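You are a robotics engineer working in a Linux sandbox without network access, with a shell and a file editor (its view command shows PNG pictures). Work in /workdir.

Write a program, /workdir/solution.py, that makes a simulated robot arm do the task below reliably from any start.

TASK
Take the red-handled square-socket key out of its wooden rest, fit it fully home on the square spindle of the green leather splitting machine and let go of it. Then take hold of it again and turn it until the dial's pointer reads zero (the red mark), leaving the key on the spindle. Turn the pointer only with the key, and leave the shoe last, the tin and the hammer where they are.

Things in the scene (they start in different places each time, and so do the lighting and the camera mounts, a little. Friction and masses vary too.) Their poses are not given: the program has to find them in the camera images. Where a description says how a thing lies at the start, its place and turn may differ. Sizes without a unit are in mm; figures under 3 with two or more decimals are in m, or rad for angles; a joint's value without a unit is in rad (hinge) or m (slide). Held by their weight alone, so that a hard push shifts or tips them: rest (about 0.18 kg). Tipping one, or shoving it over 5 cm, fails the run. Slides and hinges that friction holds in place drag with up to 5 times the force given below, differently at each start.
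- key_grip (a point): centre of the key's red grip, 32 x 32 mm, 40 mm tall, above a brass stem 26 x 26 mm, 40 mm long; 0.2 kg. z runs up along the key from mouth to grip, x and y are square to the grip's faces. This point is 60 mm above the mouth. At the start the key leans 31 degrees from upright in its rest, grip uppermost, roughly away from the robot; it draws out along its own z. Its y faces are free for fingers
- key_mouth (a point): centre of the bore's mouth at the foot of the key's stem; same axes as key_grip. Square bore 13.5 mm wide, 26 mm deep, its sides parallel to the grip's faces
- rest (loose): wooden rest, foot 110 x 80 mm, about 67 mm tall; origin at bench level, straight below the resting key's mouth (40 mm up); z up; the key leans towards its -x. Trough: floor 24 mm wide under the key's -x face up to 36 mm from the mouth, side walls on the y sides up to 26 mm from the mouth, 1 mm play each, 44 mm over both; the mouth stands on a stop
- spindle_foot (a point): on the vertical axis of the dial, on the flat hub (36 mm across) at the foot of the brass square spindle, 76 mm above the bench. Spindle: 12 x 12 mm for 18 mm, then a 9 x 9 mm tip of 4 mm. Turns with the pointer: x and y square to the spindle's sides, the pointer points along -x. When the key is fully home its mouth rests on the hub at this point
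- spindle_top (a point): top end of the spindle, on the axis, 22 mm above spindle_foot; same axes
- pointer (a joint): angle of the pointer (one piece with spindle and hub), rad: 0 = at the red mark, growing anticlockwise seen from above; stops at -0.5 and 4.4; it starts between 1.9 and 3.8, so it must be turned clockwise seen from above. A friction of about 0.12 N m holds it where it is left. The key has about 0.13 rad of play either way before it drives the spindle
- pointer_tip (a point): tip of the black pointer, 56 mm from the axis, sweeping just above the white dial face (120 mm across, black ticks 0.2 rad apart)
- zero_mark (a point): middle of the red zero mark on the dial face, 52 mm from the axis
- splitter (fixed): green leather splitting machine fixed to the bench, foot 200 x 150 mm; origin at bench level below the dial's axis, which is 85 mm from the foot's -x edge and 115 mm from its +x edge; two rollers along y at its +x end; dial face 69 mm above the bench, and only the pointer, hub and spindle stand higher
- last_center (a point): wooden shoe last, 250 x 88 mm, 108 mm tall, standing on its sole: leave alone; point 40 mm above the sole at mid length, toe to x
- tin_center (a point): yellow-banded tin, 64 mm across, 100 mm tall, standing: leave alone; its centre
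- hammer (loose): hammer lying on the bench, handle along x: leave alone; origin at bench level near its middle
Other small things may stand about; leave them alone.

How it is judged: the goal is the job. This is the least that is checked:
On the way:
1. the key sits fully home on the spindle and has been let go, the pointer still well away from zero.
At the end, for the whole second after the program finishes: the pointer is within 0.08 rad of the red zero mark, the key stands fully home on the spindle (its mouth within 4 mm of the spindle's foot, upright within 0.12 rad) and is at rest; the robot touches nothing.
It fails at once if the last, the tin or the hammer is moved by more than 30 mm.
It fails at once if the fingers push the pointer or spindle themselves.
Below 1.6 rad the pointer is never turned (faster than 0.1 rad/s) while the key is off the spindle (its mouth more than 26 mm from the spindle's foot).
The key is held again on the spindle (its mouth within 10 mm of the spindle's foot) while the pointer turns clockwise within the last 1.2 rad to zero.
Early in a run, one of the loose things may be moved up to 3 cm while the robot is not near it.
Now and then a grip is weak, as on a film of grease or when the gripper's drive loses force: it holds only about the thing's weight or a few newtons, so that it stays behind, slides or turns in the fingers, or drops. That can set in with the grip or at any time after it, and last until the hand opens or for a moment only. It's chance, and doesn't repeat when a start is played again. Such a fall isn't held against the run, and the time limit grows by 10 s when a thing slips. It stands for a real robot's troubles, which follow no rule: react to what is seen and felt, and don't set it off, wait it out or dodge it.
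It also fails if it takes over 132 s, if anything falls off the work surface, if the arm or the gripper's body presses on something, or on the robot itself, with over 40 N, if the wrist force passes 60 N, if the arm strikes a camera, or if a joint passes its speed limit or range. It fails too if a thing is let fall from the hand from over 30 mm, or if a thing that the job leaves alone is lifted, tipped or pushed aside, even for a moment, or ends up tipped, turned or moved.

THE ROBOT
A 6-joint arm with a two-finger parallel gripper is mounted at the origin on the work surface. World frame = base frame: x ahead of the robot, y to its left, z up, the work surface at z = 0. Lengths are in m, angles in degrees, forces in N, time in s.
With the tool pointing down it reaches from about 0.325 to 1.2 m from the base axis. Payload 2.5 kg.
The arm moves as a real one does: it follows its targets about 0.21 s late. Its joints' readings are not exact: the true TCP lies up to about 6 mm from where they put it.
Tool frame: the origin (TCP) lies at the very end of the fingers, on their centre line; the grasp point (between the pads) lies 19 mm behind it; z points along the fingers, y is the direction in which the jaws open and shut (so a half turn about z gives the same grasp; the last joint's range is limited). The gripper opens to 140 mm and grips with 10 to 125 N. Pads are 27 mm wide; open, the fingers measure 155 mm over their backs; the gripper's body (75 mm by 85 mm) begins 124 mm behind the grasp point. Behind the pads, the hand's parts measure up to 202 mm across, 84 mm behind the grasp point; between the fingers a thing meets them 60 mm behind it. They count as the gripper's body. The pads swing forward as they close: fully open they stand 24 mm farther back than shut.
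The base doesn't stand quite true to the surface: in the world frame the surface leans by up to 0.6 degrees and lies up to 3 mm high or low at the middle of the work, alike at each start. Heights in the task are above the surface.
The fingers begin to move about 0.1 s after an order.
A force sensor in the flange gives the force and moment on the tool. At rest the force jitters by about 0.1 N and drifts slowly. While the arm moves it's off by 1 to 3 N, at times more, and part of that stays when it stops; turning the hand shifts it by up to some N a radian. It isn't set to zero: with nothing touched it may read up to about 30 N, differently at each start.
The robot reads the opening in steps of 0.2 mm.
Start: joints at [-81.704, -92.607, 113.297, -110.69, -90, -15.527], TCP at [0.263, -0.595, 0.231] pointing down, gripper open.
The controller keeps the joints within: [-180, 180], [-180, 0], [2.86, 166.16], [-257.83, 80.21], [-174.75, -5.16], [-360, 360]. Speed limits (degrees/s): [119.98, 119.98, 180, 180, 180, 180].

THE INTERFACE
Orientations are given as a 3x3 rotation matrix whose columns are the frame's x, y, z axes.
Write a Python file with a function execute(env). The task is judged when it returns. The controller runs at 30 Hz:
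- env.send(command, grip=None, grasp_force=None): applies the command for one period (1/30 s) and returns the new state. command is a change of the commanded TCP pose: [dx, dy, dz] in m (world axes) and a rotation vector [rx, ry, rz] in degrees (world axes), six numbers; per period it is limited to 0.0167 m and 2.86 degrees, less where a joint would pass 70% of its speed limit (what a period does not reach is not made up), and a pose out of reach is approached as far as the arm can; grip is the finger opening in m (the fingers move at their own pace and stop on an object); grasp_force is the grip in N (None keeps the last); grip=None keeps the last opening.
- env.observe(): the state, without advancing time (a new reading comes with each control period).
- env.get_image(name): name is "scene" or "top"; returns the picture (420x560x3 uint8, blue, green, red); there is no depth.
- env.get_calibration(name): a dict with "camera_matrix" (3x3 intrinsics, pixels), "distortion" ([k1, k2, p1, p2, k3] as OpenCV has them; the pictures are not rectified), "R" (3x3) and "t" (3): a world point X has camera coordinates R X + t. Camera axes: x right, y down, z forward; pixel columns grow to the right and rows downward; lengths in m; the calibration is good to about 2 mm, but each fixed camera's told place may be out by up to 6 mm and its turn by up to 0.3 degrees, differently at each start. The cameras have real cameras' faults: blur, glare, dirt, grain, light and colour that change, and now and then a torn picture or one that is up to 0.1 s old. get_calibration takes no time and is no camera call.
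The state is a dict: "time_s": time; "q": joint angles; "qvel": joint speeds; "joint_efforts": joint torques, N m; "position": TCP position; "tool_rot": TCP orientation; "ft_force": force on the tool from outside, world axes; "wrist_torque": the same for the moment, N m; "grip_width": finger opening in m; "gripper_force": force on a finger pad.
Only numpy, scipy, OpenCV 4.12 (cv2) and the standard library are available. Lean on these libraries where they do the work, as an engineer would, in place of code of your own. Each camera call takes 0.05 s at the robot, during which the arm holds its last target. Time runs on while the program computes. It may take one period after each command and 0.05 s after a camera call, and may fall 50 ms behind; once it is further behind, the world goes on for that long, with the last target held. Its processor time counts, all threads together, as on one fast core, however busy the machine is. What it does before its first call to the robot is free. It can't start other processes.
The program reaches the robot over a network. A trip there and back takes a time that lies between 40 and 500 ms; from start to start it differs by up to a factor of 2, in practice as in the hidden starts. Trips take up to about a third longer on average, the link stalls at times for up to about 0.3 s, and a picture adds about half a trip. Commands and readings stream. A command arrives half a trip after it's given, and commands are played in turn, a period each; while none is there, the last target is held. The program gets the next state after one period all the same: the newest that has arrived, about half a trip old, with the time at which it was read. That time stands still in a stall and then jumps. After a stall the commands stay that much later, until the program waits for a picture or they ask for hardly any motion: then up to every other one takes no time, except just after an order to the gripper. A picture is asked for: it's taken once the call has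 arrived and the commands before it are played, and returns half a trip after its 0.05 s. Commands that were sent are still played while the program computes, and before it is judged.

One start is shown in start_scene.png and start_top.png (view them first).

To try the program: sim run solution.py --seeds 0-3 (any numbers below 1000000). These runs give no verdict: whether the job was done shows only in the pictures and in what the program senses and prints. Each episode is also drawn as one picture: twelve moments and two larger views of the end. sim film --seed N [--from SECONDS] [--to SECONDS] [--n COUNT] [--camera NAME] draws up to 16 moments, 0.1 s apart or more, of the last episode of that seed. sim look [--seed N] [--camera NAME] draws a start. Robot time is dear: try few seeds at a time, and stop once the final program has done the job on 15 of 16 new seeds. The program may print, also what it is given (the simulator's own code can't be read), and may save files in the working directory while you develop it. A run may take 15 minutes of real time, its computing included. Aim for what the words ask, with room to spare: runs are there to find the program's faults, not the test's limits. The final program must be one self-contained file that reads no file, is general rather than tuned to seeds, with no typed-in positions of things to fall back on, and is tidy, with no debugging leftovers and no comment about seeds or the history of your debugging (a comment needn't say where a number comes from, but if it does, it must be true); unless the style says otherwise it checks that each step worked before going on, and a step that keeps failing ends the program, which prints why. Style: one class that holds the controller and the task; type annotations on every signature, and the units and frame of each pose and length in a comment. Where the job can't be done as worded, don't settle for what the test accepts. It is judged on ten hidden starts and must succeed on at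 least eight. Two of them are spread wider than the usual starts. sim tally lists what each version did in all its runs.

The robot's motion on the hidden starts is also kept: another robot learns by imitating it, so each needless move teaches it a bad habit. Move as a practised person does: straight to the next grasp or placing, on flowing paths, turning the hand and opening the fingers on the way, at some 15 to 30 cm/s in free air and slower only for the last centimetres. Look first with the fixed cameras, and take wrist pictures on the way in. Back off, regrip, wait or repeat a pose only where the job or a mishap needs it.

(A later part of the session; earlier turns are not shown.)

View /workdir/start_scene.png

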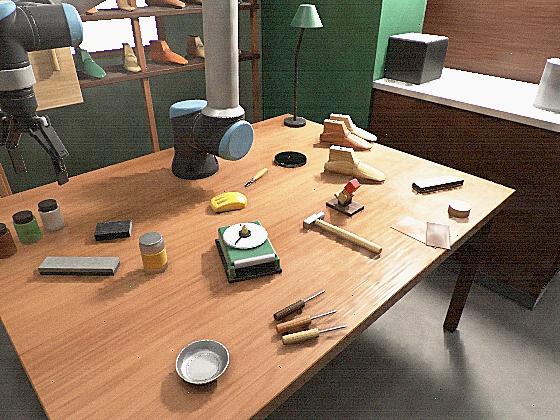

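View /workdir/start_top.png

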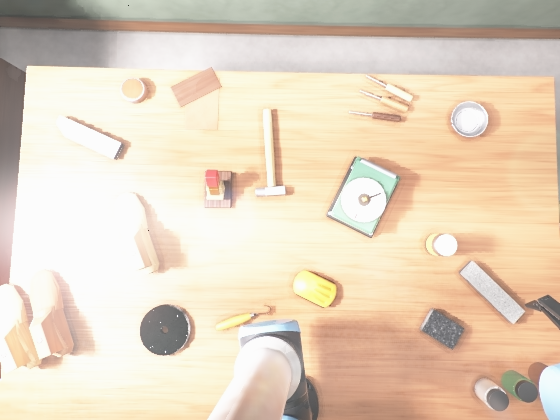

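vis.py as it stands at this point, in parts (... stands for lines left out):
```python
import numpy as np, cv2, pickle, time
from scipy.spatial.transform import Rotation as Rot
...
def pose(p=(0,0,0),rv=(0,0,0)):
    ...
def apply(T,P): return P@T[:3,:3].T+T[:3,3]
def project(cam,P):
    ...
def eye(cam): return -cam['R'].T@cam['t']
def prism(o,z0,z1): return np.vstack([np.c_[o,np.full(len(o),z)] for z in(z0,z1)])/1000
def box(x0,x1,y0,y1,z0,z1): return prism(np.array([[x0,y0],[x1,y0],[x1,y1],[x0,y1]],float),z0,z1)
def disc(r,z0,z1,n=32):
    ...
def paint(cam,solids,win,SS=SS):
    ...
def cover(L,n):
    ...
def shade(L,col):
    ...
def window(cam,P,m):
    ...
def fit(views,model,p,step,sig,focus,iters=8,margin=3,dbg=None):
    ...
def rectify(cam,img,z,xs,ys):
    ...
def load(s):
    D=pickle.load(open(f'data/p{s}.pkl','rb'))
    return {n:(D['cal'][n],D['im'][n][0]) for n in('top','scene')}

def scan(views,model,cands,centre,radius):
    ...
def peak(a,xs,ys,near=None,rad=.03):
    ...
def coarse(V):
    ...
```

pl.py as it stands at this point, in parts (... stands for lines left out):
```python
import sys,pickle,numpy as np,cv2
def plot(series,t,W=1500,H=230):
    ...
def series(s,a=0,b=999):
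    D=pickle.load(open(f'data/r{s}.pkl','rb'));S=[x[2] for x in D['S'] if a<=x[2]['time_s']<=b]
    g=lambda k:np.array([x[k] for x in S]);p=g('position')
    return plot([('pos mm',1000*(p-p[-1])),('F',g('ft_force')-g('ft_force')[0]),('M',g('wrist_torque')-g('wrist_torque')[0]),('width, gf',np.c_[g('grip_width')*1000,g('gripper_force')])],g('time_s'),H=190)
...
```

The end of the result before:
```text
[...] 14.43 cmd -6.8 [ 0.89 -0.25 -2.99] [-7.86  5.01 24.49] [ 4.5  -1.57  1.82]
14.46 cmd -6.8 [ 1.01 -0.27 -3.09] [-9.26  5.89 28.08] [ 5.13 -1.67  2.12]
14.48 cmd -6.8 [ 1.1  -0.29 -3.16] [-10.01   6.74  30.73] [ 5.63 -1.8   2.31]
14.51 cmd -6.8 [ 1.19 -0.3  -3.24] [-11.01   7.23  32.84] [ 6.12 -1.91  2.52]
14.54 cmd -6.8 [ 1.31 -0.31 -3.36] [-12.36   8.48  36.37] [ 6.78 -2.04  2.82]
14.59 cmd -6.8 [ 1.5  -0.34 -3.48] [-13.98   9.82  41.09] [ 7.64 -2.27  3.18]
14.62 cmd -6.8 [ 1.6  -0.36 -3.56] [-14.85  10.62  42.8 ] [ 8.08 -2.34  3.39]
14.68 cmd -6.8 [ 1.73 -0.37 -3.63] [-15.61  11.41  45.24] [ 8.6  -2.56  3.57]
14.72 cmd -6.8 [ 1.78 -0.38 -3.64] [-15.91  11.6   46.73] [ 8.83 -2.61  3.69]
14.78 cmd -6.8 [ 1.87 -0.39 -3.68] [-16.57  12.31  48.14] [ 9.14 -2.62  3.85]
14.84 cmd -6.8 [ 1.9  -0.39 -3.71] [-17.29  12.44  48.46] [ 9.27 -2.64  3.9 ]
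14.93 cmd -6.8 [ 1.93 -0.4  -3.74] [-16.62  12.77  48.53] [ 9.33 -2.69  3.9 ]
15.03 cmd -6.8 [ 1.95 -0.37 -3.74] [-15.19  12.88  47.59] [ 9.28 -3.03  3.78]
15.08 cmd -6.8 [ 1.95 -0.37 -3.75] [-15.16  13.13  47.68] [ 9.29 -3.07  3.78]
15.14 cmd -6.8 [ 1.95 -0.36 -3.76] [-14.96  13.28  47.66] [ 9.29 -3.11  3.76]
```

```bash
cd /workdir; cat > solution.py <<'E'
"""Fit the square-socket key on the splitter's spindle, let go, and turn the dial to zero.

Things are found by fitting drawn models of them to the two fixed cameras' pictures. The key is
carried at an angle to the hand, so that both cameras see it above the spindle: measured there,
relative to the dial, the errors of the cameras and of the arm drop out. Touch does the rest.

Lengths are in m and angles in rad, unless a comment says otherwise. A pose is a 4x4 matrix in
the world frame, unless a comment names another. The key's frame is key_grip, the hand's the TCP.
"""
from collections.abc import Callable, Iterator, Sequence
from typing import Any

import cv2
import numpy as np
from scipy.spatial.distance import cdist
from scipy.spatial.transform import Rotation

Array = np.ndarray
Camera = dict[str, Array]                   # as env.get_calibration gives it
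Views = dict[str, tuple[Camera, Array]]     # camera name -> calibration, picture
Solid = tuple[float, Array]                 # drawing order (low first), a prism's corners (m, world)
Model = Callable[[Array, str], list[Solid]]  # parameters, camera name -> what that camera sees
Window = tuple[int, int, int, int]          # left, top, width, height (pixels)

PERIOD = 1 / 30           # s
DIAL_HEIGHT = 0.069       # m above the bench
HUB_HEIGHT = 0.076        # m above the bench
SHOULDER_HEIGHT = 0.018   # m above the hub: top of the spindle's full section
SPINDLE_HEIGHT = 0.022    # m above the hub
GRIP_HEIGHT = 0.060       # m, key frame: from the mouth to the grip's centre
GRIP_WIDTH = 0.032        # m
REST_LEAN = np.radians(31)
RESTING_HEIGHT = 0.040 + GRIP_HEIGHT * np.cos(REST_LEAN)  # m above the bench: the grip's centre
PLAY = 0.134              # rad the key turns before it drives the spindle
PAD_DEPTH = 0.019         # m, hand frame: from the TCP back to the grasp point

OPENING = 0.070           # m between the open fingers
GRIP_FORCE = 70.0         # N
HOVER = 0.030             # m from the spindle's top up to the mouth while the key is measured
FAST, NEAR, TOUCH = 0.28, 0.10, 0.0045  # m/s: in free air, close to things, where contact is due
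TURN_SPEED = 1.2          # rad/s
RAMP = 0.35               # s to gather or lose speed
SETTLE = 0.3              # s for the arm to catch up with its target
ZERO_TOLERANCE = 0.045    # rad of pointer error that is left uncorrected
TRIES = 4

SUBPIXELS = 6
BOX_FACES = np.array([[0, 1, 5, 4], [1, 2, 6, 5], [2, 3, 7, 6], [3, 0, 4, 7], [4, 5, 6, 7], [3, 2, 1, 0]])
GRID_STEP = 0.003         # m
GRID_X = np.arange(0.15, 1.05, GRID_STEP)  # m, world: the part of the bench that is searched
GRID_Y = np.arange(-0.60, 0.60, GRID_STEP)


# ---------------------------------------------------------------- geometry

def pose(position: Sequence[float] | Array = (0, 0, 0), turn: Sequence[float] | Array = (0, 0, 0)) -> Array:
    """The transform with this position (m) and rotation vector (rad)."""
    result = np.eye(4)
    result[:3, :3] = cv2.Rodrigues(np.array(turn, float))[0]
    result[:3, 3] = position
    return result


def place(frame: Array, points: Array) -> Array:
    """Points (m) given in a frame, in that frame's parent."""
    return points @ frame[:3, :3].T + frame[:3, 3]


def turn_between(start: Array, end: Array) -> Array:
    """Rotation vector (rad, world axes) from one pose to another."""
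    return Rotation.from_matrix(end[:3, :3] @ start[:3, :3].T).as_rotvec()


def progress(time: float, duration: float) -> float:
    """Share of a move done at this time (s); with its smooth ramps it ends at duration + RAMP."""
    def run(t: float) -> float:
        return t - RAMP / 2 if t > RAMP else max(0.0, t / 2 - RAMP / (2 * np.pi) * np.sin(np.pi * max(t, 0) / RAMP))
    return (run(time) - run(time - duration)) / duration


def arm_links(hand: Array) -> tuple[Array, Array] | None:
    """The arm at this hand pose as 7 x 12 spheres, upper arm first and gripper last: their centres
    (m, world) and radii (m). None if the pose is out of comfortable reach."""
    upper, fore, side_step, wrist_length, tool = 0.6127, 0.5716, 0.174, 0.120, 0.360  # m
    tip, along = hand[:3, 3], hand[:3, 2]
    wrist = tip - tool * along
    if np.hypot(*wrist[:2]) < 0.24:
        return None
    heading = np.arctan2(wrist[1], wrist[0]) - np.arcsin(side_step / np.hypot(*wrist[:2]))
    ahead, left = pose(turn=(0, 0, heading))[:3, :2].T
    axis = np.cross(along, left)
    axis /= np.linalg.norm(axis)
    shoulder = np.array([0, 0, 0.181])
    knuckle = wrist - wrist_length * axis
    fore_end = knuckle - side_step * left
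    span = fore_end - shoulder
    reach = np.linalg.norm(span)
    if not 0.25 < reach < 1.12:
        return None
    rise = np.arctan2(span[2], span @ ahead) + np.arccos((reach**2 + upper**2 - fore**2) / (2 * reach * upper))
    elbow = shoulder + upper * (np.cos(rise) * ahead + np.array([0, 0, np.sin(rise)]))
    links = [(shoulder + 0.176 * left, elbow + 0.176 * left, 0.065),
             (elbow + 0.24 * left, elbow - 0.02 * left, 0.07),
             (elbow + 0.04 * left, fore_end + 0.04 * left, 0.05),
             (fore_end - 0.01 * left, knuckle + 0.05 * left, 0.05),
             (knuckle - 0.05 * axis, wrist + 0.05 * axis, 0.05),
             (wrist - 0.05 * along, tip - 0.24 * along, 0.05),
             (tip - 0.24 * along, tip - 0.16 * along, 0.042)]
    return np.vstack([np.linspace(a, b, 12) for a, b, _ in links]), np.repeat([r for _, _, r in links], 12)


def self_clearance(links: tuple[Array, Array]) -> float:
    """Gap (m) between the upper arm and the wrist with its gripper."""
    centres, radii = links
    return float((cdist(centres[:12], centres[36:]) - radii[:12, None] - radii[36:]).min())


def sight_clearance(links: tuple[Array, Array], camera: Camera, point: Array) -> float:
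    """Gap (m) between the arm and a camera's line of sight to a point (m, world)."""
    centres, radii = links
    return float((cdist(np.linspace(point, eye(camera), 80), centres) - radii).min())


# ---------------------------------------------------------------- cameras

def eye(camera: Camera) -> Array:
    """Where the camera is (m, world)."""
    return -camera["R"].T @ camera["t"]


def project(camera: Camera, points: Array) -> Array:
    """Pixels of points (m, world) held in an array of any shape."""
    seen = points @ camera["R"].T + camera["t"]
    x, y = seen[..., 0] / seen[..., 2], seen[..., 1] / seen[..., 2]
    k1, k2, p1, p2, k3 = camera["distortion"]
    r2 = x * x + y * y
    radial = 1 + r2 * (k1 + r2 * (k2 + r2 * k3))
    bent = np.stack([x * radial + 2 * p1 * x * y + p2 * (r2 + 2 * x * x),
                     y * radial + 2 * p2 * x * y + p1 * (r2 + 2 * y * y)], -1)
    return bent * np.diag(camera["camera_matrix"])[:2] + camera["camera_matrix"][:2, 2]


def across_sight(camera: Camera, point: Array) -> Array:
    """Matrix that drops a vector's part along the line of sight to a point (m, world)."""
    ray = point - eye(camera)
    return np.eye(3) - np.outer(ray, ray) / (ray @ ray)


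def triangulate(views: Views, places: dict[str, Array], height: float) -> Array:
    """The point (m, world) that best agrees with each camera's place (x, y) for it at about this height."""
    weights = np.diag([0.0, 0.0, 3.0])
    total = weights @ (0, 0, height)
    for name, (camera, _) in views.items():
        point = np.append(places[name], height)
        weights = weights + across_sight(camera, point)
        total = total + across_sight(camera, point) @ point
    return np.linalg.solve(weights, total)


def sample(camera: Camera, picture: Array, points: Array) -> Array:
    """The picture's values at a grid of points (m, world)."""
    pixels = project(camera, points).astype(np.float32)
    return cv2.remap(picture, pixels, None, cv2.INTER_LINEAR, borderMode=cv2.BORDER_REPLICATE).astype(np.float32)


def plan_view(camera: Camera, picture: Array, height: float) -> Array:
    """The picture laid on the search grid at this height (m, world)."""
    x, y = np.meshgrid(GRID_X, GRID_Y, indexing="ij")
    return sample(camera, picture, np.stack([x, y, np.full_like(x, height)], -1))


def grid_peak(score: Array, near: Array | None = None, radius: float = 0.03) -> Array:
    """Place (x, y in m, world) of the best score on the search grid, if need be near another place."""
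    if near is not None:
        score = np.where(np.hypot(GRID_X[:, None] - near[0], GRID_Y - near[1]) < radius, score, -np.inf)
    row, column = np.unravel_index(score.argmax(), score.shape)
    return np.array([GRID_X[row], GRID_Y[column]])


def window(camera: Camera, points: Array, margin: int) -> Window:
    """The part of the picture around points (m, world), with a margin in pixels."""
    pixels = project(camera, points)
    low = np.clip(np.floor(pixels.min(0)) - margin, 0, (555, 415)).astype(int)
    high = np.clip(np.ceil(pixels.max(0)) + margin + 1, low + 5, (560, 420)).astype(int)
    return low[0], low[1], high[0] - low[0], high[1] - low[1]


def window_around(camera: Camera, centre: Array, radius: float) -> Window:
    """The part of the picture within about a radius (m) of a point (m, world)."""
    return window(camera, centre + radius * np.vstack([camera["R"], -camera["R"]]), 0)


def crop(picture: Array, part: Window) -> Array:
    left, top, width, height = part
    return picture[top:top + height, left:left + width].astype(np.float32)


def redness(picture: Array) -> Array:
    """About 0.45 on the key's grip, 0.1 on the bench, 0 on grey and -0.15 on brass, in light or shade."""
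    smooth = cv2.GaussianBlur(picture.astype(np.float32), (0, 0), 0.8)
    blue, green, red = cv2.split(smooth)
    return np.clip((red - 2 * green + blue) / (np.maximum(red, green) + 30), -0.3, 0.45)


# ---------------------------------------------------------------- models of the things

def prism(outline: Array, low: float, high: float) -> Array:
    """Corners (m) of an upright prism whose sizes are in mm."""
    return np.vstack([np.c_[outline, np.full(len(outline), z)] for z in (low, high)]) / 1000


def box(x0: float, x1: float, y0: float, y1: float, z0: float, z1: float) -> Array:
    """Corners (m) of a box whose limits are in mm."""
    return prism(np.array([[x0, y0], [x1, y0], [x1, y1], [x0, y1]]), z0, z1)


def disc(radius: float, z0: float, z1: float) -> Array:
    """Corners (m) of an upright cylinder whose sizes are in mm."""
    angles = np.linspace(0, 2 * np.pi, 48, endpoint=False)
    return prism(radius * np.c_[np.cos(angles), np.sin(angles)], z0, z1)


# Splitter frame: foot, body, upper roller, dial, zero mark.
SPLITTER = [box(-85, 115, -75, 75, 0, 10), box(-74.5, 100, -62, 62, 10, 63), box(95, 106, -55, 55, 42, 60),
            disc(60, 63, 69), box(-59, -45, -2, 2, 69, 69.3)]
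# Splitter frame, turned with the pointer: pointer, hub, spindle, tip.
ROTOR = [box(-56, -16, -1.4, 1.4, 71, 73), disc(18, 70, 76), box(-6, 6, -6, 6, 76, 94),
         box(-4.5, 4.5, -4.5, 4.5, 94, 98)]
# Key frame.
STEM, GRIP = box(-13, 13, -13, 13, -60, -20), box(-16, 16, -16, 16, -20, 20)
# Rest frame: foot and post. Key frame: the trough's stop, floor and side walls.
REST = [box(-61, 49, -40, 40, 0, 12), box(-19, 20, -25, 25, 12, 30)]
TROUGH = [box(-20, 22, -22, 22, -70, -60), box(-20, -13, -12, 12, -60, -24),
          box(-20, 13, 14, 22, -60, -34), box(-20, 13, -22, -14, -60, -34)]
# Hand frame, shut on the grip: one finger's pad and back.
FINGER = [box(-13, 13, 16, 21.5, -65, 0), box(-7, 7, 21.5, 28, -75, -30)]


def splitter_solids(origin: Array, zero_yaw: float, rotor_yaw: float) -> list[Solid]:
    """The splitter at its origin (m, world), with the yaws (world) of its body and of its pointer's frame."""
    body, rotor = pose(origin, (0, 0, zero_yaw)), pose(origin, (0, 0, rotor_yaw))
    return [(0, place(body, part)) for part in SPLITTER] + [(0, place(rotor, part)) for part in ROTOR]


def resting_key(grip: Array, yaw: float) -> Array:
    """Pose of the key in a rest of this yaw (world), given its grip's centre (m, world)."""
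    return pose(grip, (0, 0, yaw)) @ pose(turn=(0, -REST_LEAN, 0))


def key_solids(camera: Camera, key: Array) -> list[Solid]:
    """Grip and stem of the key at a pose."""
    from_above = place(np.linalg.inv(key), eye(camera))[2] > -0.02
    return [(1.0, place(key, GRIP)), (0.5 if from_above else 1.5, place(key, STEM))]


def rest_solids(camera: Camera, grip: Array, yaw: float) -> list[Solid]:
    """Grip, stem, foot and the other parts of the key in its rest; arguments as for resting_key."""
    key = resting_key(grip, yaw)
    rest = pose(grip, (0, 0, yaw)) @ pose((GRIP_HEIGHT * np.sin(REST_LEAN), 0, -RESTING_HEIGHT))
    x, y, _ = place(np.linalg.inv(key), eye(camera))
    order = [0.1, 0.3 if x > 0 else 0.6, 0.7 if y > 0 else 0.2, 0.2 if y > 0 else 0.7]
    return (key_solids(camera, key) + [(0, place(rest, part)) for part in REST]
            + [(rank, place(key, part)) for rank, part in zip(order, TROUGH)])


def held_solids(camera: Camera, key: Array, hand: Array) -> list[Solid]:
    """Grip, stem, then pad and back of each finger, given the poses of key and hand."""
    solids = key_solids(camera, key)
    for side in (hand, hand @ pose(turn=(0, 0, np.pi))):
        in_front = place(np.linalg.inv(side), eye(camera))[1] > GRIP_WIDTH / 2
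        solids += [(rank if in_front else -rank, place(side, part)) for rank, part in enumerate(FINGER, 2)]
    return solids


# ---------------------------------------------------------------- fitting models to pictures

def paint(camera: Camera, solids: list[Solid], part: Window, subpixels: int) -> Array:
    """Map of what is seen where: 0 for the background, 6 i + 1 to 6 i + 6 for the faces of solid i."""
    left, top, width, height = part
    labels = np.zeros((height * subpixels, width * subpixels), np.uint8)
    pixels = project(camera, np.vstack([corners for _, corners in solids])) - (left, top)
    pixels = np.rint(((pixels + 0.5) * subpixels - 0.5) * 16).astype(np.int32)
    outlines = np.split(pixels, np.cumsum([len(corners) for _, corners in solids]))
    for index in sorted(range(len(solids)), key=lambda i: solids[i][0]):
        outline = outlines[index]
        if len(outline) == 8:
            faces = outline[BOX_FACES]
        else:
            cv2.fillConvexPoly(labels, cv2.convexHull(outline), 6 * index + 2, shift=4)
            faces = [outline[len(outline) // 2:]]
        for label, face in enumerate(faces, 6 * index + 1):
            if cv2.contourArea(face, oriented=True) < 0:
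                cv2.fillConvexPoly(labels, face, label, shift=4)
    return labels


def soften(layers: Array) -> Array:
    """Blur drawn layers as a lens does, and list their pixels."""
    return cv2.GaussianBlur(layers.astype(np.float32), (5, 5), 0.65).reshape(-1, layers.shape[2])


def coverage(labels: Array) -> tuple[Array, Array]:
    """The labels that occur, and the share of each pixel that each of them covers."""
    height, width, count = labels.shape[0] // SUBPIXELS, labels.shape[1] // SUBPIXELS, int(labels.max()) + 1
    pixel = np.arange(height).repeat(SUBPIXELS)[:, None] * width + np.arange(width).repeat(SUBPIXELS)
    shares = np.bincount((pixel * count + labels).ravel(), minlength=height * width * count)
    shares = shares.reshape(height, width, count) / SUBPIXELS**2
    present = np.union1d(0, np.flatnonzero(shares.any((0, 1))))
    return present, soften(np.ascontiguousarray(shares[..., present]))


def linearise(name: str, camera: Camera, picture: Array, backdrop: Array | None, model: Model, guess: Array,
              steps: Array, focus: Sequence[int]) -> tuple[Array, Array, float]:
    """Normal equations (per step) of one view, and the share of its contrast that the model explains.

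    Each face takes the colour that suits the picture best, and the background follows the backdrop
    picture if there is one. Only the pixels on and around the solids in focus count."""
    solids = model(guess, name)
    chosen = [solids[index] for index in focus]
    part = window(camera, np.vstack([corners for _, corners in chosen]), 3)
    mask = cv2.dilate(paint(camera, chosen, part, 1), cv2.getStructuringElement(cv2.MORPH_ELLIPSE, (7, 7))).ravel() > 0
    if mask.sum() < 50:
        return np.zeros((len(guess), len(guess))), np.zeros(len(guess)), 0.0
    seen = crop(picture, part).reshape(-1, 3)[mask]
    mean = seen.mean(0)
    seen -= mean
    behind = np.zeros_like(seen) if backdrop is None else crop(backdrop, part).reshape(-1, 3)[mask] / 50
    behind -= behind.mean(0)
    present, shares = coverage(paint(camera, solids, part, SUBPIXELS))
    basis = np.c_[shares[mask], shares[mask, :1] * behind]
    weights = np.ones(len(seen))
    for _ in range(3):
        solver = np.linalg.solve((basis.T * weights) @ basis + 0.05 * np.eye(basis.shape[1]), basis.T * weights)
        colours = solver @ seen
        residual = seen - basis @ colours
        misfit = (residual**2).sum(1)
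        scale = 4 * (np.median(misfit) + 12)
        weights = 1 / (1 + misfit / scale)

    palette = np.zeros((256, 1, 4), np.uint8)  # the fourth layer marks the background
    palette[:, 0, :3] = mean
    palette[present, 0, :3] = np.clip(mean + colours[:-3], 0, 255)
    palette[0, 0, 3] = 255
    pattern = behind @ colours[-3:] / 255

    def draw(trial: list[Solid]) -> Array:
        fine = cv2.LUT(cv2.merge([paint(camera, trial, part, SUBPIXELS)] * 4), palette)
        layers = soften(cv2.resize(fine, part[2:], interpolation=cv2.INTER_AREA))[mask]
        return layers[:, :3] + layers[:, 3:] * pattern

    slopes = np.zeros((len(guess), residual.size))
    for index, step in enumerate(np.diag(steps)):
        more, less = model(guess + step, name), model(guess - step, name)
        if not all(np.array_equal(a[1], b[1]) for a, b in zip(more, less)):
            change = (draw(more) - draw(less)) / 2
            slopes[index] = (change - basis @ (solver @ change)).ravel()
    weighted = slopes * weights.repeat(3) / scale
    explained = 1 - (weights @ misfit) / (weights @ (seen**2).sum(1) + 1)
    return weighted @ slopes.T, weighted @ residual.ravel(), float(explained)


def fit(views: Views, model: Model, guess: Array, steps: Sequence[float], focus: Sequence[int],
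        spread: Sequence[float] | float = np.inf, backdrops: dict[str, Array] | None = None) -> tuple[Array, float]:
    """Refine a model's parameters by robust Gauss-Newton; also gives the share explained in the worst view.

    A step is a change that moves the model about half a pixel; the spread is how far the guess may be out."""
    steps = np.array(steps)
    prior = np.diag((steps / spread)**2 + 1e-4)
    moved, move = np.zeros(len(steps)), np.zeros(len(steps))
    for _ in range(14):
        terms = [linearise(name, camera, picture, backdrops[name] if backdrops else None, model,
                           guess + moved * steps, steps, focus) for name, (camera, picture) in views.items()]
        matrices, vectors, explained = zip(*terms)
        update = np.linalg.solve(prior + sum(matrices), sum(vectors) - prior @ moved)
        move = np.clip(1.2 * update + 0.6 * move * (update * move > 0), -3, 3)
        moved += move
        if np.abs(move).max() < 0.1:
            break
    return guess + moved * steps, min(explained)


def plainest(views: Views, model: Model, guesses: list[Array], centre: Array, radius: float) -> Array:
    """The guess whose faces are most even in colour, within a radius (m) of a point (m, world)."""
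    costs = np.zeros(len(guesses))
    for name, (camera, picture) in views.items():
        part = window_around(camera, centre, radius)
        seen = crop(picture, part).reshape(-1, 3)
        scale = 0.1 * seen.var(0).sum() + 1
        for index, guess in enumerate(guesses):
            labels = paint(camera, model(guess, name), part, 3)[1::3, 1::3].ravel()
            means = np.stack([np.bincount(labels, layer) for layer in seen.T], 1)
            means /= np.maximum(np.bincount(labels), 1)[:, None]
            means[0] = np.median(seen[labels == 0], 0) if (labels == 0).any() else 0
            costs[index] += np.log1p(((seen - means[labels])**2).sum(1) / scale).mean()
    return guesses[costs.argmin()]


def reddest(views: Views, backdrops: dict[str, Array], model: Model, guesses: list[Array]) -> tuple[Array, Array] | None:
    """Shift each guess for the key onto the red that is seen, and score its colours: the shifted guesses
    and their costs, or None if a camera sees no red. The parameters begin with the grip's centre
    (m, world) and the solids with grip and stem."""
    centre = guesses[0][:3]
    expected = np.r_[0, [0.42] * 6, [-0.15] * 6, np.zeros(243)]
    looks, slopes = [], []
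    for name, (camera, picture) in views.items():
        part = window_around(camera, centre, 0.075)
        red = redness(crop(picture, part))
        _, blobs, stats, middles = cv2.connectedComponentsWithStats((red > max(0.65 * red.max(), 0.15)).astype(np.uint8))
        if len(stats) < 2 or stats[1:, cv2.CC_STAT_AREA].max() < 8:
            return None
        middle = middles[1 + stats[1:, cv2.CC_STAT_AREA].argmax()]
        looks.append((name, camera, part, red, redness(crop(backdrops[name], part)), middle))
        slopes.append((project(camera, centre + 0.001 * np.eye(3)) - project(camera, centre)).T / 0.001)
    shifted, costs = np.array(guesses), np.zeros(len(guesses))
    for index, guess in enumerate(shifted):
        for _ in range(2):
            misses = []
            for name, camera, part, _, _, middle in looks:
                labels = paint(camera, model(guess, name), part, 3)[1::3, 1::3]
                rows, columns = np.nonzero((labels >= 1) & (labels <= 6))
                misses.append(middle - (columns.mean(), rows.mean()) if len(rows) else np.zeros(2))
            guess[:3] += np.linalg.lstsq(np.vstack(slopes), np.concatenate(misses), rcond=None)[0]
        for name, camera, part, red, behind, _ in looks:
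            labels = paint(camera, model(guess, name), part, 3)[1::3, 1::3]
            costs[index] += ((red - np.where(labels == 0, behind, expected[labels]))**2).sum()
    return shifted, costs


# ---------------------------------------------------------------- finding the things

def rotor_guess(camera: Camera, picture: Array, origin: Array) -> float:
    """Yaw (world) of the pointer's frame, from the darkest spoke of the dial over an origin (m, world)."""
    angles, radii = np.linspace(0, 2 * np.pi, 120, endpoint=False), np.linspace(0.028, 0.046, 8)
    spokes = np.stack([-np.outer(np.cos(angles), radii), -np.outer(np.sin(angles), radii), np.full((120, 8), 0.072)], -1)
    return float(angles[sample(camera, picture, origin + spokes).mean((1, 2)).argmin()])


def find_splitter(views: Views) -> tuple[dict[str, Array], float, float, float]:
    """Each camera's place for the dial (x, y in m, world), the yaws (world) of the body and of the
    pointer's frame, and the quality of the fit."""
    radius = np.hypot(*np.mgrid[-24:25, -24:25]) * GRID_STEP
    template = np.select([radius < 0.018, radius < 0.060], [-2, 1], -1).astype(np.float32)
    likeness, total = {}, 0
    for name, (camera, picture) in views.items():
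        plan = plan_view(camera, picture, DIAL_HEIGHT)
        likeness[name] = np.pad(cv2.matchTemplate(plan.mean(2), template, cv2.TM_CCOEFF_NORMED), 24)
        green = np.clip((plan[..., 1] - plan[..., 2]) / (plan[..., 1] + plan[..., 2] + 30), -0.05, 0.1)
        total = total + cv2.dilate(likeness[name], np.ones((7, 7))) + np.minimum(10 * cv2.blur(green, (49, 49)), 0.3)
    top, scene = (grid_peak(likeness[name], grid_peak(total)) for name in ("top", "scene"))

    def model(p: Array, name: str) -> list[Solid]:
        return splitter_solids(np.append(p[:2] if name == "top" else p[2:4], 0), p[4], p[5])

    rotor = rotor_guess(*views["top"], np.append(top, 0))
    guesses = [np.r_[top, scene, yaw, rotor] for yaw in np.arange(-np.pi, np.pi, 0.12)]
    guess = plainest(views, model, guesses, np.append(top, 0.04), 0.14)
    found, quality = fit(views, model, guess, [0.0015] * 4 + [0.02, 0.05], focus=[0, 1])
    return {"top": found[:2], "scene": found[2:4]}, found[4], found[5], quality


def red_map(views: Views, height: float) -> Array:
    """How well a red block at this height (m, world) suits the views, on the search grid."""
    maps = [cv2.GaussianBlur(plan_view(camera, np.maximum(redness(picture), 0), height), (0, 0), 0.012 / GRID_STEP)
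            for camera, picture in views.values()]
    return 0.7 * np.min(maps, 0) + 0.3 * np.max(maps, 0)


def find_resting_key(views: Views, near: Array, height: float) -> tuple[dict[str, Array], float, float]:
    """Each camera's place (x, y in m, world) for the grip of the key in its rest, near a place and at this
    height (m, world), the rest's yaw (world), and the quality of the fit."""
    names = list(views)
    places = np.concatenate([grid_peak(red_map({name: views[name]}, height), near, 0.05) for name in names])

    def model(p: Array, name: str) -> list[Solid]:
        return rest_solids(views[name][0], np.append(p[1:].reshape(-1, 2)[names.index(name)], height), p[0])

    guesses = [np.r_[yaw, places] for yaw in np.pi + np.arange(-1.5, 1.51, 0.125)]
    guess = plainest(views, model, guesses, np.append(places[:2], height - 0.04), 0.075)
    found, quality = fit(views, model, guess, [0.05] + [0.0015] * len(places), focus=[0, 2])
    return dict(zip(names, found[1:].reshape(-1, 2))), found[0], quality


def find_loose_key(views: Views, backdrops: dict[str, Array], grip: Array) -> tuple[Array, float] | None:
    """Pose of the key lying or standing anyhow with its grip near a point (m, world), and the fit's quality."""
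    def key_at(p: Array) -> Array:
        return pose(p[:3], (0, 0, p[3])) @ pose(turn=(0, p[4], 0)) @ pose(turn=(0, 0, p[5]))

    def model(p: Array, name: str) -> list[Solid]:
        return key_solids(views[name][0], key_at(p))

    guesses = [np.r_[grip, yaw, lean, 0] for lean in np.radians([90, 60, 30, 120]) for yaw in np.arange(0, 6.2, 0.26)]
    guesses += [np.r_[grip, yaw, lean, 0] for lean in (0, np.pi) for yaw in np.arange(0, 1.5, 0.26)]
    scored = reddest(views, backdrops, model, guesses)
    if scored is None:
        return None
    found, quality = fit(views, model, scored[0][scored[1].argmin()], [0.0015] * 3 + [0.05] * 3, [0, 1],
                         [0.01] * 3 + [0.3, 0.1, 0.05], backdrops)
    return key_at(found), quality


def find_held_key(views: Views, backdrops: dict[str, Array], key: Array, hand: Array) -> tuple[Array, Array, float] | None:
    """Poses of the key and of the hand that holds it, given those expected, and the quality of the fit.
    The key may have slid along the pads or swung between them."""
    x_axis, y_axis, z_axis = hand[:3, :3].T

    def poses(p: Array) -> tuple[Array, Array]:
        swung = pose(p[:3], p[3] * y_axis) @ pose(-key[:3, 3]) @ key
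        return swung, pose(p[4] * x_axis + ((p[:3] - key[:3, 3]) @ y_axis) * y_axis + p[5] * z_axis) @ hand

    def model(p: Array, name: str) -> list[Solid]:
        return held_solids(views[name][0], *poses(p))

    swings = [0.0] + [sign * angle for angle in np.arange(0.12, 1.0, 0.12) for sign in (1, -1)]
    scored = reddest(views, backdrops, model, [np.r_[key[:3, 3], swing, 0, 0] for swing in swings])
    if scored is None:
        return None
    guesses, costs = scored
    best = 0 if costs[0] < costs.min() + 1.0 else costs.argmin()
    found, quality = fit(views, model, guesses[best], [0.0012] * 3 + [0.03] + [0.0012] * 2, [0, 1, 2, 4],
                         [0.02] * 3 + [0.1 if best else 0.02] + [0.006] * 2, backdrops)
    return *poses(found), quality


# ---------------------------------------------------------------- the robot and its task

class KeyTask:
    """The controller and the steps of the task. A step that keeps failing raises RuntimeError."""

    def __init__(self, env: Any) -> None:
        self.env = env
        self.state: dict[str, Any] = env.observe()
        self.cameras: dict[str, Camera] = {name: dict(env.get_calibration(name)) for name in ("top", "scene")}
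        self.backdrops: dict[str, Array] = {}  # pictures of the bench without the arm over it
        self.offset = np.zeros(3)        # m, world: where the cameras see the hand, less where the joints put it
        self.target = self.hand()        # commanded hand pose, world as the cameras see it
        self.start = self.target.copy()  # a hand pose that hides nothing
        self.origin = np.zeros(3)        # m, world: the splitter's origin
        self.zero_yaw = 0.0              # world yaw of the spindle's frame when the pointer reads zero
        self.rotor_yaw = 0.0             # world yaw of the spindle's frame as last seen
        self.rest_place = np.zeros(2)    # m, world: the scene camera's x, y for the grip of the resting key
        self.grasp = np.eye(4)           # hand pose in the key's frame

    # ---- controller

    def hand(self) -> Array:
        """The measured hand pose."""
        result = pose(self.state["position"] + self.offset)
        result[:3, :3] = self.state["tool_rot"]
        return result

    def holding(self) -> bool:
        return abs(self.state["grip_width"] - GRIP_WIDTH) < 0.004 and self.state["gripper_force"] > 1

    def step(self, target: Array, opening: float | None = None) -> None:
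        """Command a hand pose, and a finger opening (m), for one period."""
        change = np.r_[target[:3, 3] - self.target[:3, 3], np.degrees(turn_between(self.target, target))]
        self.state = self.env.send(change, grip=opening, grasp_force=GRIP_FORCE)
        self.target = target

    def wait(self, seconds: float, opening: float | None = None) -> None:
        for _ in range(round(seconds / PERIOD)):
            self.step(self.target, opening)

    def path(self, stops: Sequence[tuple[Array, float]]) -> Iterator[Array]:
        """Hand poses, one a period, along straight legs (pose, speed in m/s) with rounded corners."""
        first, last, legs, clock = self.target, self.target, [], 0.0
        wrist = np.array([0, 0, -0.36])  # m, hand frame
        for stop, speed in stops:
            shift, turn = stop[:3, 3] - last[:3, 3], turn_between(last, stop)
            duration = max(np.linalg.norm(shift) / speed, np.linalg.norm(turn) / TURN_SPEED,
                           np.linalg.norm(place(stop, wrist) - place(last, wrist)) / 0.34, RAMP)
            legs.append((clock, duration, shift, turn))
            last, clock = stop, clock + duration
        for time in np.arange(PERIOD, clock + RAMP + PERIOD, PERIOD):
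            now = first.copy()
            for begin, duration, shift, turn in legs:
                share = progress(time - begin, duration)
                now[:3, 3] += share * shift
                now[:3, :3] = pose(turn=share * turn)[:3, :3] @ now[:3, :3]
            yield now

    def move(self, *stops: tuple[Array, float], opening: float | None = None) -> None:
        for now in self.path(stops):
            self.step(now, opening)

    def carry(self, *stops: tuple[Array, float]) -> bool:
        """Move with the key; brakes and says False if it leaves the fingers."""
        for now in self.path(stops):
            shift = now[:3, 3] - self.target[:3, 3]
            self.step(now)
            if self.state["grip_width"] < GRIP_WIDTH - 0.010:
                for share in np.linspace(1, 0, 8):
                    self.step(pose(share * shift) @ self.target)
                return False
        return True

    def round_base(self, goal: Array) -> list[tuple[Array, float]]:
        """Legs to a hand pose, bent outwards if the straight line passes too near the arm's base."""
        line = np.linspace(self.target[:3, 3], goal[:3, 3], 21)
        radii = np.hypot(line[:, 0], line[:, 1])
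        nearest = radii.argmin()
        if radii[nearest] > 0.36 or not 2 < nearest < 18:
            return [(goal, FAST)]
        via = pose(line[nearest] * (0.40 / radii[nearest], 0.40 / radii[nearest], 1),
                   turn_between(self.target, goal) * nearest / 20) @ pose(-self.target[:3, 3]) @ self.target
        return [(via, FAST), (goal, FAST)]

    def close(self) -> bool:
        """Shut the fingers; says whether they hold the key's grip."""
        for _ in range(round(2.0 / PERIOD)):
            self.step(self.target, 0.0)
            if self.state["gripper_force"] > GRIP_FORCE / 2 or self.state["grip_width"] < 0.015:
                break
        return self.holding()

    def look(self, *names: str) -> Views:
        """Pictures from these cameras, or from both."""
        views = {}
        for name in names or self.cameras:
            picture = self.env.get_image(name)
            # The scene camera sharpens its pictures; a little blur removes the halos.
            views[name] = self.cameras[name], cv2.GaussianBlur(picture, (0, 0), 0.6) if name == "scene" else picture
        self.state = self.env.observe()
        return views

    # ---- what is known of the splitter

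    def pointer(self) -> float:
        return (self.rotor_yaw - self.zero_yaw + 1) % (2 * np.pi) - 1

    def key_on_spindle(self, yaw: float, lift: float = 0.0) -> Array:
        """Pose of the upright key of this yaw (world), its mouth a height (m) above the hub."""
        return pose(self.origin + (0, 0, HUB_HEIGHT + GRIP_HEIGHT + lift), (0, 0, yaw))

    def is_home(self, key: Array) -> bool:
        miss = place(key, np.array([0, 0, -GRIP_HEIGHT])) - self.origin - (0, 0, HUB_HEIGHT)
        return bool(np.linalg.norm(miss) < 0.006 and key[2, 2] > np.cos(0.15))

    # ---- looking

    def survey(self) -> Array:
        """Find the splitter, make the cameras agree on its dial, and return the resting key's pose."""
        for _ in range(TRIES):
            views = self.look()
            places, self.zero_yaw, self.rotor_yaw, quality = find_splitter(views)
            if quality < 0.75 or not 1.6 < self.pointer() < 4.2:
                continue
            dial = triangulate(views, places, DIAL_HEIGHT)
            self.origin = dial - (0, 0, DIAL_HEIGHT)
            for name, (camera, picture) in views.items():
                error = across_sight(camera, dial) @ (np.append(places[name], DIAL_HEIGHT) - dial)
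                camera["t"] = camera["t"] + camera["R"] @ error
                self.backdrops[name] = picture
            key = self.see_resting_key(views, grid_peak(red_map(views, self.origin[2] + RESTING_HEIGHT)))
            if key is not None:
                return key
        raise RuntimeError("the cameras do not show the splitter and the key clearly")

    def see_resting_key(self, views: Views, near: Array) -> Array | None:
        """Pose of the key if it is in its rest near this place (x, y in m, world)."""
        height = self.origin[2] + RESTING_HEIGHT
        places, yaw, quality = find_resting_key(views, near, height)
        if quality < 0.5 or np.linalg.norm(places["top"] - places["scene"]) > 0.018:
            return None
        self.rest_place = places["scene"]
        return resting_key(triangulate(views, places, height), yaw)

    def follow_rest(self, key: Array) -> Array:
        """The resting key's pose, updated if the rest has been moved since it was seen."""
        yaw_before = np.arctan2(key[1, 0], key[0, 0])
        for _ in range(2):
            places, yaw, quality = find_resting_key(self.look("scene"), self.rest_place, self.origin[2] + RESTING_HEIGHT)
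            shift = places["scene"] - self.rest_place
            if np.linalg.norm(shift) < 0.004 and np.cos(yaw - yaw_before) > np.cos(0.12):
                break
            if quality > 0.6:
                self.rest_place = places["scene"]
                return resting_key(key[:3, 3] + np.append(shift, 0), yaw)
        return key

    def see_held_key(self) -> Array | None:
        """Measure the key's pose, and with it the grasp and the hand's offset."""
        for _ in range(2):
            views = self.look()
            hand = self.hand()
            found = find_held_key(views, self.backdrops, hand @ np.linalg.inv(self.grasp), hand)
            if found is not None and found[2] > 0.8:
                key, self.target, _ = found
                self.offset = self.offset + self.target[:3, 3] - hand[:3, 3]
                self.grasp = np.linalg.inv(key) @ self.target
                return key
        return None

    def see_dial(self, views: Views, expected: float) -> bool:
        """Read the pointer, thought to be at this angle, with the key on the spindle; False if it isn't home."""
        def model(p: Array, name: str) -> list[Solid]:
            return (splitter_solids(self.origin, self.zero_yaw, p[0])
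                    + key_solids(views[name][0], self.key_on_spindle(p[0] + p[1], p[2])))

        dial = self.origin + (0, 0, DIAL_HEIGHT)
        angles = np.r_[expected, np.arange(-0.5, 4.4, 0.06)]
        guess = plainest(views, model, [np.r_[self.zero_yaw + angle, 0, 0] for angle in angles], dial, 0.055)
        found, quality = fit(views, model, guess, [0.04, 0.06, 0.0015], [5, 9, 10], [0.1, 0.1, 0.01])
        if quality < 0.7 or abs(found[2]) > 0.005:
            return False
        self.rotor_yaw = found[0]
        return True

    def withdraw(self, points: Sequence[Array], margin: float) -> None:
        """Open, rise, and go the least way that frees the lines of sight to points (m, world) by a margin (m)."""
        raised = pose((0, 0, max(0.0, 0.19 - self.target[2, 3]))) @ self.target
        upright = pose(raised[:3, 3], np.cross(raised[:3, 2], (0, 0, -1))) @ pose(-raised[:3, 3]) @ raised
        options = (pose((distance * np.cos(angle), distance * np.sin(angle), 0.02)) @ upright
                   for distance in np.arange(0.06, 0.55, 0.04) for angle in np.arange(0, 6.2, np.pi / 6))

        def frees(hand: Array) -> bool:
            links = arm_links(hand)
            return (links is not None and np.hypot(*hand[:2, 3]) > 0.38
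                    and all(sight_clearance(links, camera, point) > margin
                            for camera in self.cameras.values() for point in points))

        goal = next(filter(frees, options), self.start)
        self.wait(0.3, OPENING)
        self.move((raised, 0.18), (goal, FAST))

    def search_key(self, near: Array) -> Array:
        """After a mishap near a point (m, world): clear the view, read the pointer anew, return the key's pose."""
        self.withdraw([np.append(near[:2], 0.03), self.origin + (0, 0, HUB_HEIGHT)], 0.08)
        for attempt in range(TRIES):
            if attempt == 1:
                self.move(*self.round_base(self.start))
            views = self.look()
            heights = self.origin[2] + np.arange(0.016, 0.17, 0.015)
            maps = [red_map(views, height) for height in heights]
            level = int(np.argmax([layer.max() for layer in maps]))
            grip = np.append(grid_peak(maps[level]), heights[level])
            key = None
            if np.linalg.norm(grip - (*self.rest_place, self.origin[2] + RESTING_HEIGHT)) < 0.025:
                key = self.see_resting_key(views, grip[:2])
            if key is None:
                found = find_loose_key(views, self.backdrops, grip)
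                key = found[0] if found is not None and found[1] > 0.7 else None
            if key is not None:
                self.read_pointer(views, key)
                return key
        raise RuntimeError("the key is nowhere to be seen")

    def read_pointer(self, views: Views, key: Array) -> None:
        """Read the pointer, which the key (at this pose) may have knocked or be hiding in part."""
        def model(p: Array, name: str) -> list[Solid]:
            return splitter_solids(self.origin, self.zero_yaw, p[0]) + key_solids(views[name][0], key)

        yaws = np.r_[self.rotor_yaw, self.zero_yaw + np.arange(-0.5, 4.4, 0.06)]
        guess = plainest(views, model, list(yaws[:, None]), self.origin + (0, 0, DIAL_HEIGHT), 0.055)
        self.rotor_yaw = fit(views, model, guess, [0.04], [5], 0.1)[0][0]

    # ---- handling the key

    def plan_grasp(self, key: Array) -> Array:
        """The hand pose (key frame) that is most upright while at an angle to the key's axis."""
        options = []
        for quarter in range(4):
            for tilt in np.radians([36, 55]):
                for flip in (0, np.pi):
                    grasp = (pose(turn=(0, 0, quarter * np.pi / 2)) @ pose(turn=(0, np.pi + tilt, 0))
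                             @ pose((0, 0, PAD_DEPTH), (0, 0, flip)))
                    hand = key @ grasp
                    lowest = hand[2, 3] - 0.0135 * abs(hand[2, 0]) - self.origin[2]  # m above the bench
                    floor = key[2, 3] - self.origin[2] - 0.009 if abs(key[2, 2]) < 0.5 else 0.007
                    grasp = grasp @ pose((0, 0, -max(0.0, floor - lowest) / max(-hand[2, 2], 0.5)))
                    if arm_links(key @ grasp) is not None:
                        cost = hand[2, 2] + 3 * abs(hand[2, 1]) + 0.02 * np.linalg.norm(turn_between(self.target, hand))
                        options.append((cost, grasp))
        cost, grasp = min(options, key=lambda option: option[0], default=(0, None))
        if grasp is None or (key @ grasp)[2, 2] > -0.5:
            raise RuntimeError("the key lies so that the hand cannot take it by its grip")
        return grasp

    def plan_fit(self) -> float:
        """Of the four yaws (world) at which the key fits, the one that keeps it in view for the least turning."""
        def merit(yaw: float) -> float:
            key = self.key_on_spindle(yaw, SPINDLE_HEIGHT + HOVER)
            hand = key @ self.grasp
            links, seated = arm_links(hand), arm_links(self.key_on_spindle(yaw) @ self.grasp)
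            if links is None or seated is None or min(self_clearance(links), self_clearance(seated)) < 0.025:
                return -np.inf
            view = min(sight_clearance(links, camera, key[:3, 3]) for camera in self.cameras.values())
            return min(view, 0.035) - 0.008 * float(np.linalg.norm(turn_between(self.target, hand)))

        yaw = max(self.rotor_yaw + np.arange(4) * np.pi / 2, key=merit)
        if merit(yaw) == -np.inf:
            raise RuntimeError("the arm cannot bring the key to the spindle")
        return yaw

    def pick(self, key: Array) -> bool:
        """Take the key at this pose."""
        self.grasp = self.plan_grasp(key)
        above = pose((0, 0, 0.085))
        legs = self.round_base(above @ key @ self.grasp)
        if self.in_rest(key):
            self.move(*legs, opening=OPENING)
            key, legs = self.follow_rest(key), []
        hand = key @ self.grasp
        self.move(*legs, (hand @ pose((0, 0, -0.045)), 0.16), (hand, NEAR), opening=OPENING)
        self.wait(0.1)
        return self.close()

    def in_rest(self, key: Array) -> bool:
        return bool(np.linalg.norm(key[:2, 3] - self.rest_place) < 0.02 and abs(key[2, 2] - np.cos(REST_LEAN)) < 1e-6)

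    def mount(self) -> bool:
        """Carry the key, just taken, to the spindle and fit it home."""
        key = self.target @ np.linalg.inv(self.grasp)
        clear = pose(0.07 * key[:3, 2] if self.in_rest(key) else (0, 0, max(0.03, 0.17 - key[2, 3])))
        legs = [(clear @ self.target, 0.12)]
        yaw = self.plan_fit()
        for _ in range(TRIES + 1):
            hover = self.key_on_spindle(yaw, SPINDLE_HEIGHT + HOVER)
            if not self.carry(*legs, (hover @ self.grasp, FAST if legs else NEAR)):
                return False
            self.wait(SETTLE)
            key, legs = self.see_held_key(), []
            if key is None:
                return False
            if np.linalg.norm(turn_between(key, hover)) > 0.1:
                yaw = self.plan_fit()
                continue
            if self.insert(yaw):
                return True
            if not self.holding():
                return False
            key = self.see_held_key()
            if key is not None and self.is_home(key):
                return True
        return False

    def insert(self, yaw: float) -> bool:
        """Lower the measured key onto the spindle at this yaw (world), feeling for the bore if it catches."""
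        home = self.key_on_spindle(yaw) @ self.grasp
        unloaded = self.state["ft_force"]
        height = SPINDLE_HEIGHT + 0.003  # m above the hub: the mouth as commanded
        self.move((pose((0, 0, height)) @ home, 0.06))
        centre, side = np.zeros(2), np.zeros(2)  # m, world, from the spindle's axis: the search's centre, the command
        caught, heights = 0.0, []                # s in contact; measured heights (m above the hub) while in contact
        for _ in range(round(20 / PERIOD)):
            force = self.state["ft_force"] - unloaded
            at = self.hand()[:3, 3] - home[:3, 3]  # m, world: the mouth from the spindle's foot
            if not self.holding() or at[2] < -0.004:
                return False
            entered = at[2] < SHOULDER_HEIGHT - 0.0025
            if force[2] > 3.5:
                # A target just under the measured height presses lightly, however late the readings are.
                height = at[2] - (0.0010 if entered else 0.0007)
                heights.append(at[2])
                if entered and len(heights) > 10 and np.ptp(heights[-10:]) < 0.0003 and force[2] > 5:
                    self.offset[:2] -= side
                    self.target = pose((*-side, 0)) @ self.target
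                    return at[2] < 0.003
                if not entered:
                    caught += PERIOD
                    angle = np.sqrt(60 * max(0.0, caught - 0.2))  # a spiral of 1.1 mm pitch, run at 5 mm/s
                    radius = 0.0011 * angle / (2 * np.pi)
                    if radius > 0.0035:
                        return False
                    side = centre + radius * np.array([np.cos(angle), np.sin(angle)])
            else:
                if caught > 0.2:
                    centre = at[:2]
                caught, heights = 0.0, []
                if entered and height > 0.003:
                    height = max(height - 0.025 * PERIOD, 0.003)
                else:
                    height = min(height, max(height - TOUCH * PERIOD, at[2] - 0.0024))
                if entered:
                    centre = centre + self.give_way(force)
                side = side + 0.4 * (centre - side)
            self.step(pose((*side, height)) @ home)
        return False

    @staticmethod
    def give_way(force: Array) -> Array:
        """Sideways shift (x, y in m, world) for one period that eases a force (N, world) beyond the sensor's errors."""
        size = np.linalg.norm(force[:2])
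        return 0.00015 * PERIOD * force[:2] * max(0.0, size - 2.5) / max(size, 1e-6)

    def turn(self) -> None:
        """Let go of the seated key if it is held, take it from straight above and turn the pointer to zero."""
        angle = self.pointer() + np.sign(self.pointer()) * PLAY  # clockwise
        options = [self.key_on_spindle(self.rotor_yaw + quarter * np.pi / 2) @ pose(turn=(0, np.pi, 0))
                   @ pose((0, 0, PAD_DEPTH - 0.002)) for quarter in range(4)]

        def effort(hand: Array) -> float:
            swing = turn_between(self.target, hand)
            last_joint = np.radians(self.state["q"][5]) - swing[2] + angle
            return float(np.linalg.norm(swing)) + 10 * (abs(last_joint) > 5.6)

        hand = min(options, key=effort)
        if self.holding():
            self.wait(0.3, OPENING)
            self.move((hand, NEAR))
        else:
            self.move((pose((0, 0, 0.06)) @ hand, FAST), (hand, NEAR), opening=OPENING)
        self.wait(SETTLE)
        unloaded = self.state["ft_force"]
        if not self.close():
            return
        side = np.zeros(2)  # m, world: how far the hand has given way
        duration = max(abs(angle) / TURN_SPEED, RAMP)
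        for time in np.arange(PERIOD, duration + RAMP + SETTLE, PERIOD):
            side += self.give_way(self.state["ft_force"] - unloaded)
            self.step(pose((*side, 0)) @ hand @ pose(turn=(0, 0, angle * progress(time, duration))))
            if not self.holding():
                return

    def run(self) -> None:
        key = self.survey()
        for _ in range(TRIES + 2):
            if not self.is_home(key) and not (self.pick(key) and self.mount()):
                print("The key slipped or would not go on; looking for it.")
                key = self.search_key(self.target[:3, 3])
                continue
            self.turn()
            key = self.key_on_spindle(self.zero_yaw)
            self.withdraw([place(pose(self.origin, (0, 0, self.zero_yaw)), np.array([-0.03, 0, HUB_HEIGHT]))], 0.05)
            if not any(self.see_dial(self.look(), 0.0) for _ in range(2)):
                print("The key is not seen home on the spindle; looking for it.")
                key = self.search_key(self.origin)
            if self.is_home(key) and abs(self.pointer()) < ZERO_TOLERANCE:
                print(f"Done: the key is home and the pointer reads {self.pointer():.3f} rad.")
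                return
            print(f"The pointer reads {self.pointer():.3f} rad; going on.")
        raise RuntimeError("the key could not be fitted and turned to zero")


def execute(env: Any) -> None:
    cv2.setNumThreads(1)
    try:
        KeyTask(env).run()
    except RuntimeError as error:
        print(f"Stopped: {error}.")
E
cat > t4.py <<'E'
from solution import *
import pickle,time,sys,glob
np.set_printoptions(suppress=True,linewidth=200,precision=4)
pre=lambda n,im:cv2.GaussianBlur(im,(0,0),.6) if n=='scene' else im
for s in (0,1,3,8,9,11,12,22):
  D=pickle.load(open(f'data/p{s}.pkl','rb'))
  for i in (0,1):
    V={n:(D['cal'][n],pre(n,D['im'][n][i])) for n in('top','scene')};t=time.time()
    pl,y,r,q=find_splitter(V);t1=time.time()
    m=lambda p,name:splitter_solids(np.append(p[:2] if name == "top" else p[2:4], 0), y,r)
    g=np.r_[pl['top'],pl['scene']]
    d=[(fit(V,m,g,[.001]*4,f)[0]-g)*1000 for f in([3,8],[6,8])];t2=time.time()
    R=red_map(V,.091);k=find_resting_key(V,grid_peak(R),.091)
    print(s,g,round(y,3),round(r,3),round(q,2),d[0].round(1),d[1].round(1),'|',*k[0].values(),round(k[1],3),round(k[2],2),round(t1-t,2),round(time.time()-t2,2))
for s in(1,12,9):
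  D=pickle.load(open(f'data/r{s}.pkl','rb'));N=D['N'];ref={n:pre(n,im) for n,im,*_ in D['I'][:2]}
  for i in(5,7):
    V={n:(N['cams'][n],pre(n,im)) for n,im,*_ in D['I'][i:i+2]};t=time.time();K=N['Kh']@pose((0,0,.06));T=N['Kh']@N['G']
    k,h,q=find_held_key(V,ref,K,T);print(s,((k@pose((0,0,-.06)))[:3,3]-N['Kh'][:3,3])*1000,turn_between(K,k)@K[:3,1],(h-T)[:3,3]*1000,round(q,2),round(time.time()-t,2))
E
OMP_NUM_THREADS=1 python3 t4.py
```

```text
0 [0.4524 0.209  0.4334 0.2204] -0.32 1.629 0.93 [-0.5  1.2  0.9 -0.6] [-0.  -2.9 -6.2  6.3] | [ 0.6206 -0.0861] [ 0.6043 -0.0756] 3.391 0.87 0.82 0.39
0 [0.4525 0.209  0.4335 0.2205] -0.321 1.625 0.9 [-0.3  2.   0.9 -0.7] [ 0.1 -3.8 -6.   6.2] | [ 0.6205 -0.0866] [ 0.6043 -0.0753] 3.385 0.86 0.72 0.35
1 [ 0.5391 -0.1096  0.5442 -0.1217] 0.667 4.078 0.95 [-1.4 -1.6  0.7 -0.7] [-2.5 -2.2 -0.1 -0.8] | [0.6632 0.2157] [0.6691 0.206 ] 2.693 0.81 0.73 0.3
1 [ 0.5391 -0.1101  0.5441 -0.1218] 0.666 4.079 0.95 [-1.1 -1.   0.7 -0.5] [-2.5 -1.7  0.  -0.9] | [0.6633 0.2157] [0.6694 0.2057] 2.693 0.82 0.76 0.29
3 [ 0.5355 -0.0816  0.5422 -0.0829] 0.049 3.055 0.95 [ 1.2 -0.4 -3.1  1.8] [ 1.3 -0.8 -5.9  2.1] | [0.5793 0.1084] [0.5717 0.1123] 3.996 0.72 0.73 0.47
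3 [ 0.5356 -0.0817  0.5421 -0.083 ] 0.049 3.056 0.95 [ 1.2 -0.4 -3.1  2. ] [ 1.2 -0.7 -5.8  2.2] | [0.5796 0.108 ] [0.5719 0.1124] 3.991 0.72 0.73 0.5
8 [0.5713 0.1723 0.5872 0.1595] 0.141 2.403 0.95 [ 0.7 -0.6  0.1  0.4] [ 0.9 -1.5 -6.3  6.1] | [ 0.5126 -0.2898] [ 0.5257 -0.2923] 2.705 0.86 0.73 0.39
8 [0.5714 0.172  0.5871 0.1596] 0.14 2.406 0.95 [ 0.7 -0.5  0.2  0.2] [ 0.8 -1.3 -6.3  6. ] | [ 0.5128 -0.2898] [ 0.5257 -0.2924] 2.706 0.86 0.73 0.37
9 [ 0.5415 -0.0638  0.5291 -0.0613] 0.151 3.649 0.88 [ 0.9  0.5 -1.4  1.8] [ 0.6  0.3 -1.9  1.5] | [0.4845 0.1374] [0.4704 0.1509] 3.624 0.65 0.68 0.33
9 [ 0.5413 -0.0638  0.5304 -0.0622] 0.153 3.656 0.88 [-0.1  0.1 -3.2  3.1] [ 0.   0.2 -3.2  2.3] | [0.4843 0.1376] [0.4702 0.1508] 3.629 0.65 1.17 0.34
11 [0.3913 0.2676 0.3916 0.2633] -0.268 2.113 0.87 [-1.1  1.  -1.3  2. ] [-0.8 -1.8 -4.7  4.6] | [ 0.4322 -0.1619] [ 0.4329 -0.1673] 2.529 0.78 1.18 0.27
11 [0.3917 0.2673 0.3929 0.262 ] -0.274 2.108 0.94 [-1.   1.3 -2.9  3.6] [-1.1 -2.3 -6.1  5.9] | [ 0.4323 -0.1626] [ 0.4329 -0.1673] 2.528 0.77 1.07 0.38
12 [ 0.5818 -0.2618  0.5945 -0.2718] -0.682 1.711 0.95 [ 0.3 -1.  -1.9  2.1] [ 0.1  0.2 -2.4  1.3] | [0.4714 0.2843] [0.4798 0.2741] 3.085 0.77 0.9 0.39
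12 [ 0.5818 -0.2617  0.5944 -0.2717] -0.682 1.71 0.96 [ 0.3 -1.  -1.8  2. ] [-0.1  0.1 -2.3  1.2] | [0.4713 0.2843] [0.4798 0.2742] 3.086 0.77 0.78 0.48
22 [ 0.5743 -0.1476  0.573  -0.1404] -0.189 2.328 0.95 [ 0.9 -0.5 -2.7  1. ] [ 1.5 -1.  -1.  -0.7] | [0.5616 0.1781] [0.5561 0.1892] 3.455 0.82 1.07 0.35
22 [ 0.5742 -0.1474  0.5727 -0.1402] -0.192 2.323 0.95 [ 1.9 -1.6 -2.4  0.8] [ 1.3 -1.  -0.6 -0.9] | [0.5615 0.1782] [0.5563 0.1891] 3.454 0.81 0.85 0.36
1 [-2.0252  1.5538  1.2901] -0.022132051019399454 [-7.8746  5.8925  2.5068] 0.94 0.36
1 [-1.5675  1.3087  1.3914] -0.02019263795206167 [-8.1536  6.1938  1.519 ] 0.94 0.36
12 [-3.9647 -1.3143 -1.4209] -0.019878189889527418 [-3.21   -1.2078  7.6526] 0.93 0.3
12 [-3.9109 -1.3136 -1.4578] -0.020702411088822845 [-3.2754 -1.2239  7.7087] 0.93 0.3
9 [ 1.6937 -3.2731 -4.3944] -0.036203853777888415 [-1.68   -5.0559 12.4393] 0.89 0.39
9 [ 1.7951 -3.1709 -4.3702] -0.03417427279484938 [-1.3754 -4.8464 11.8639] 0.9 0.42
```

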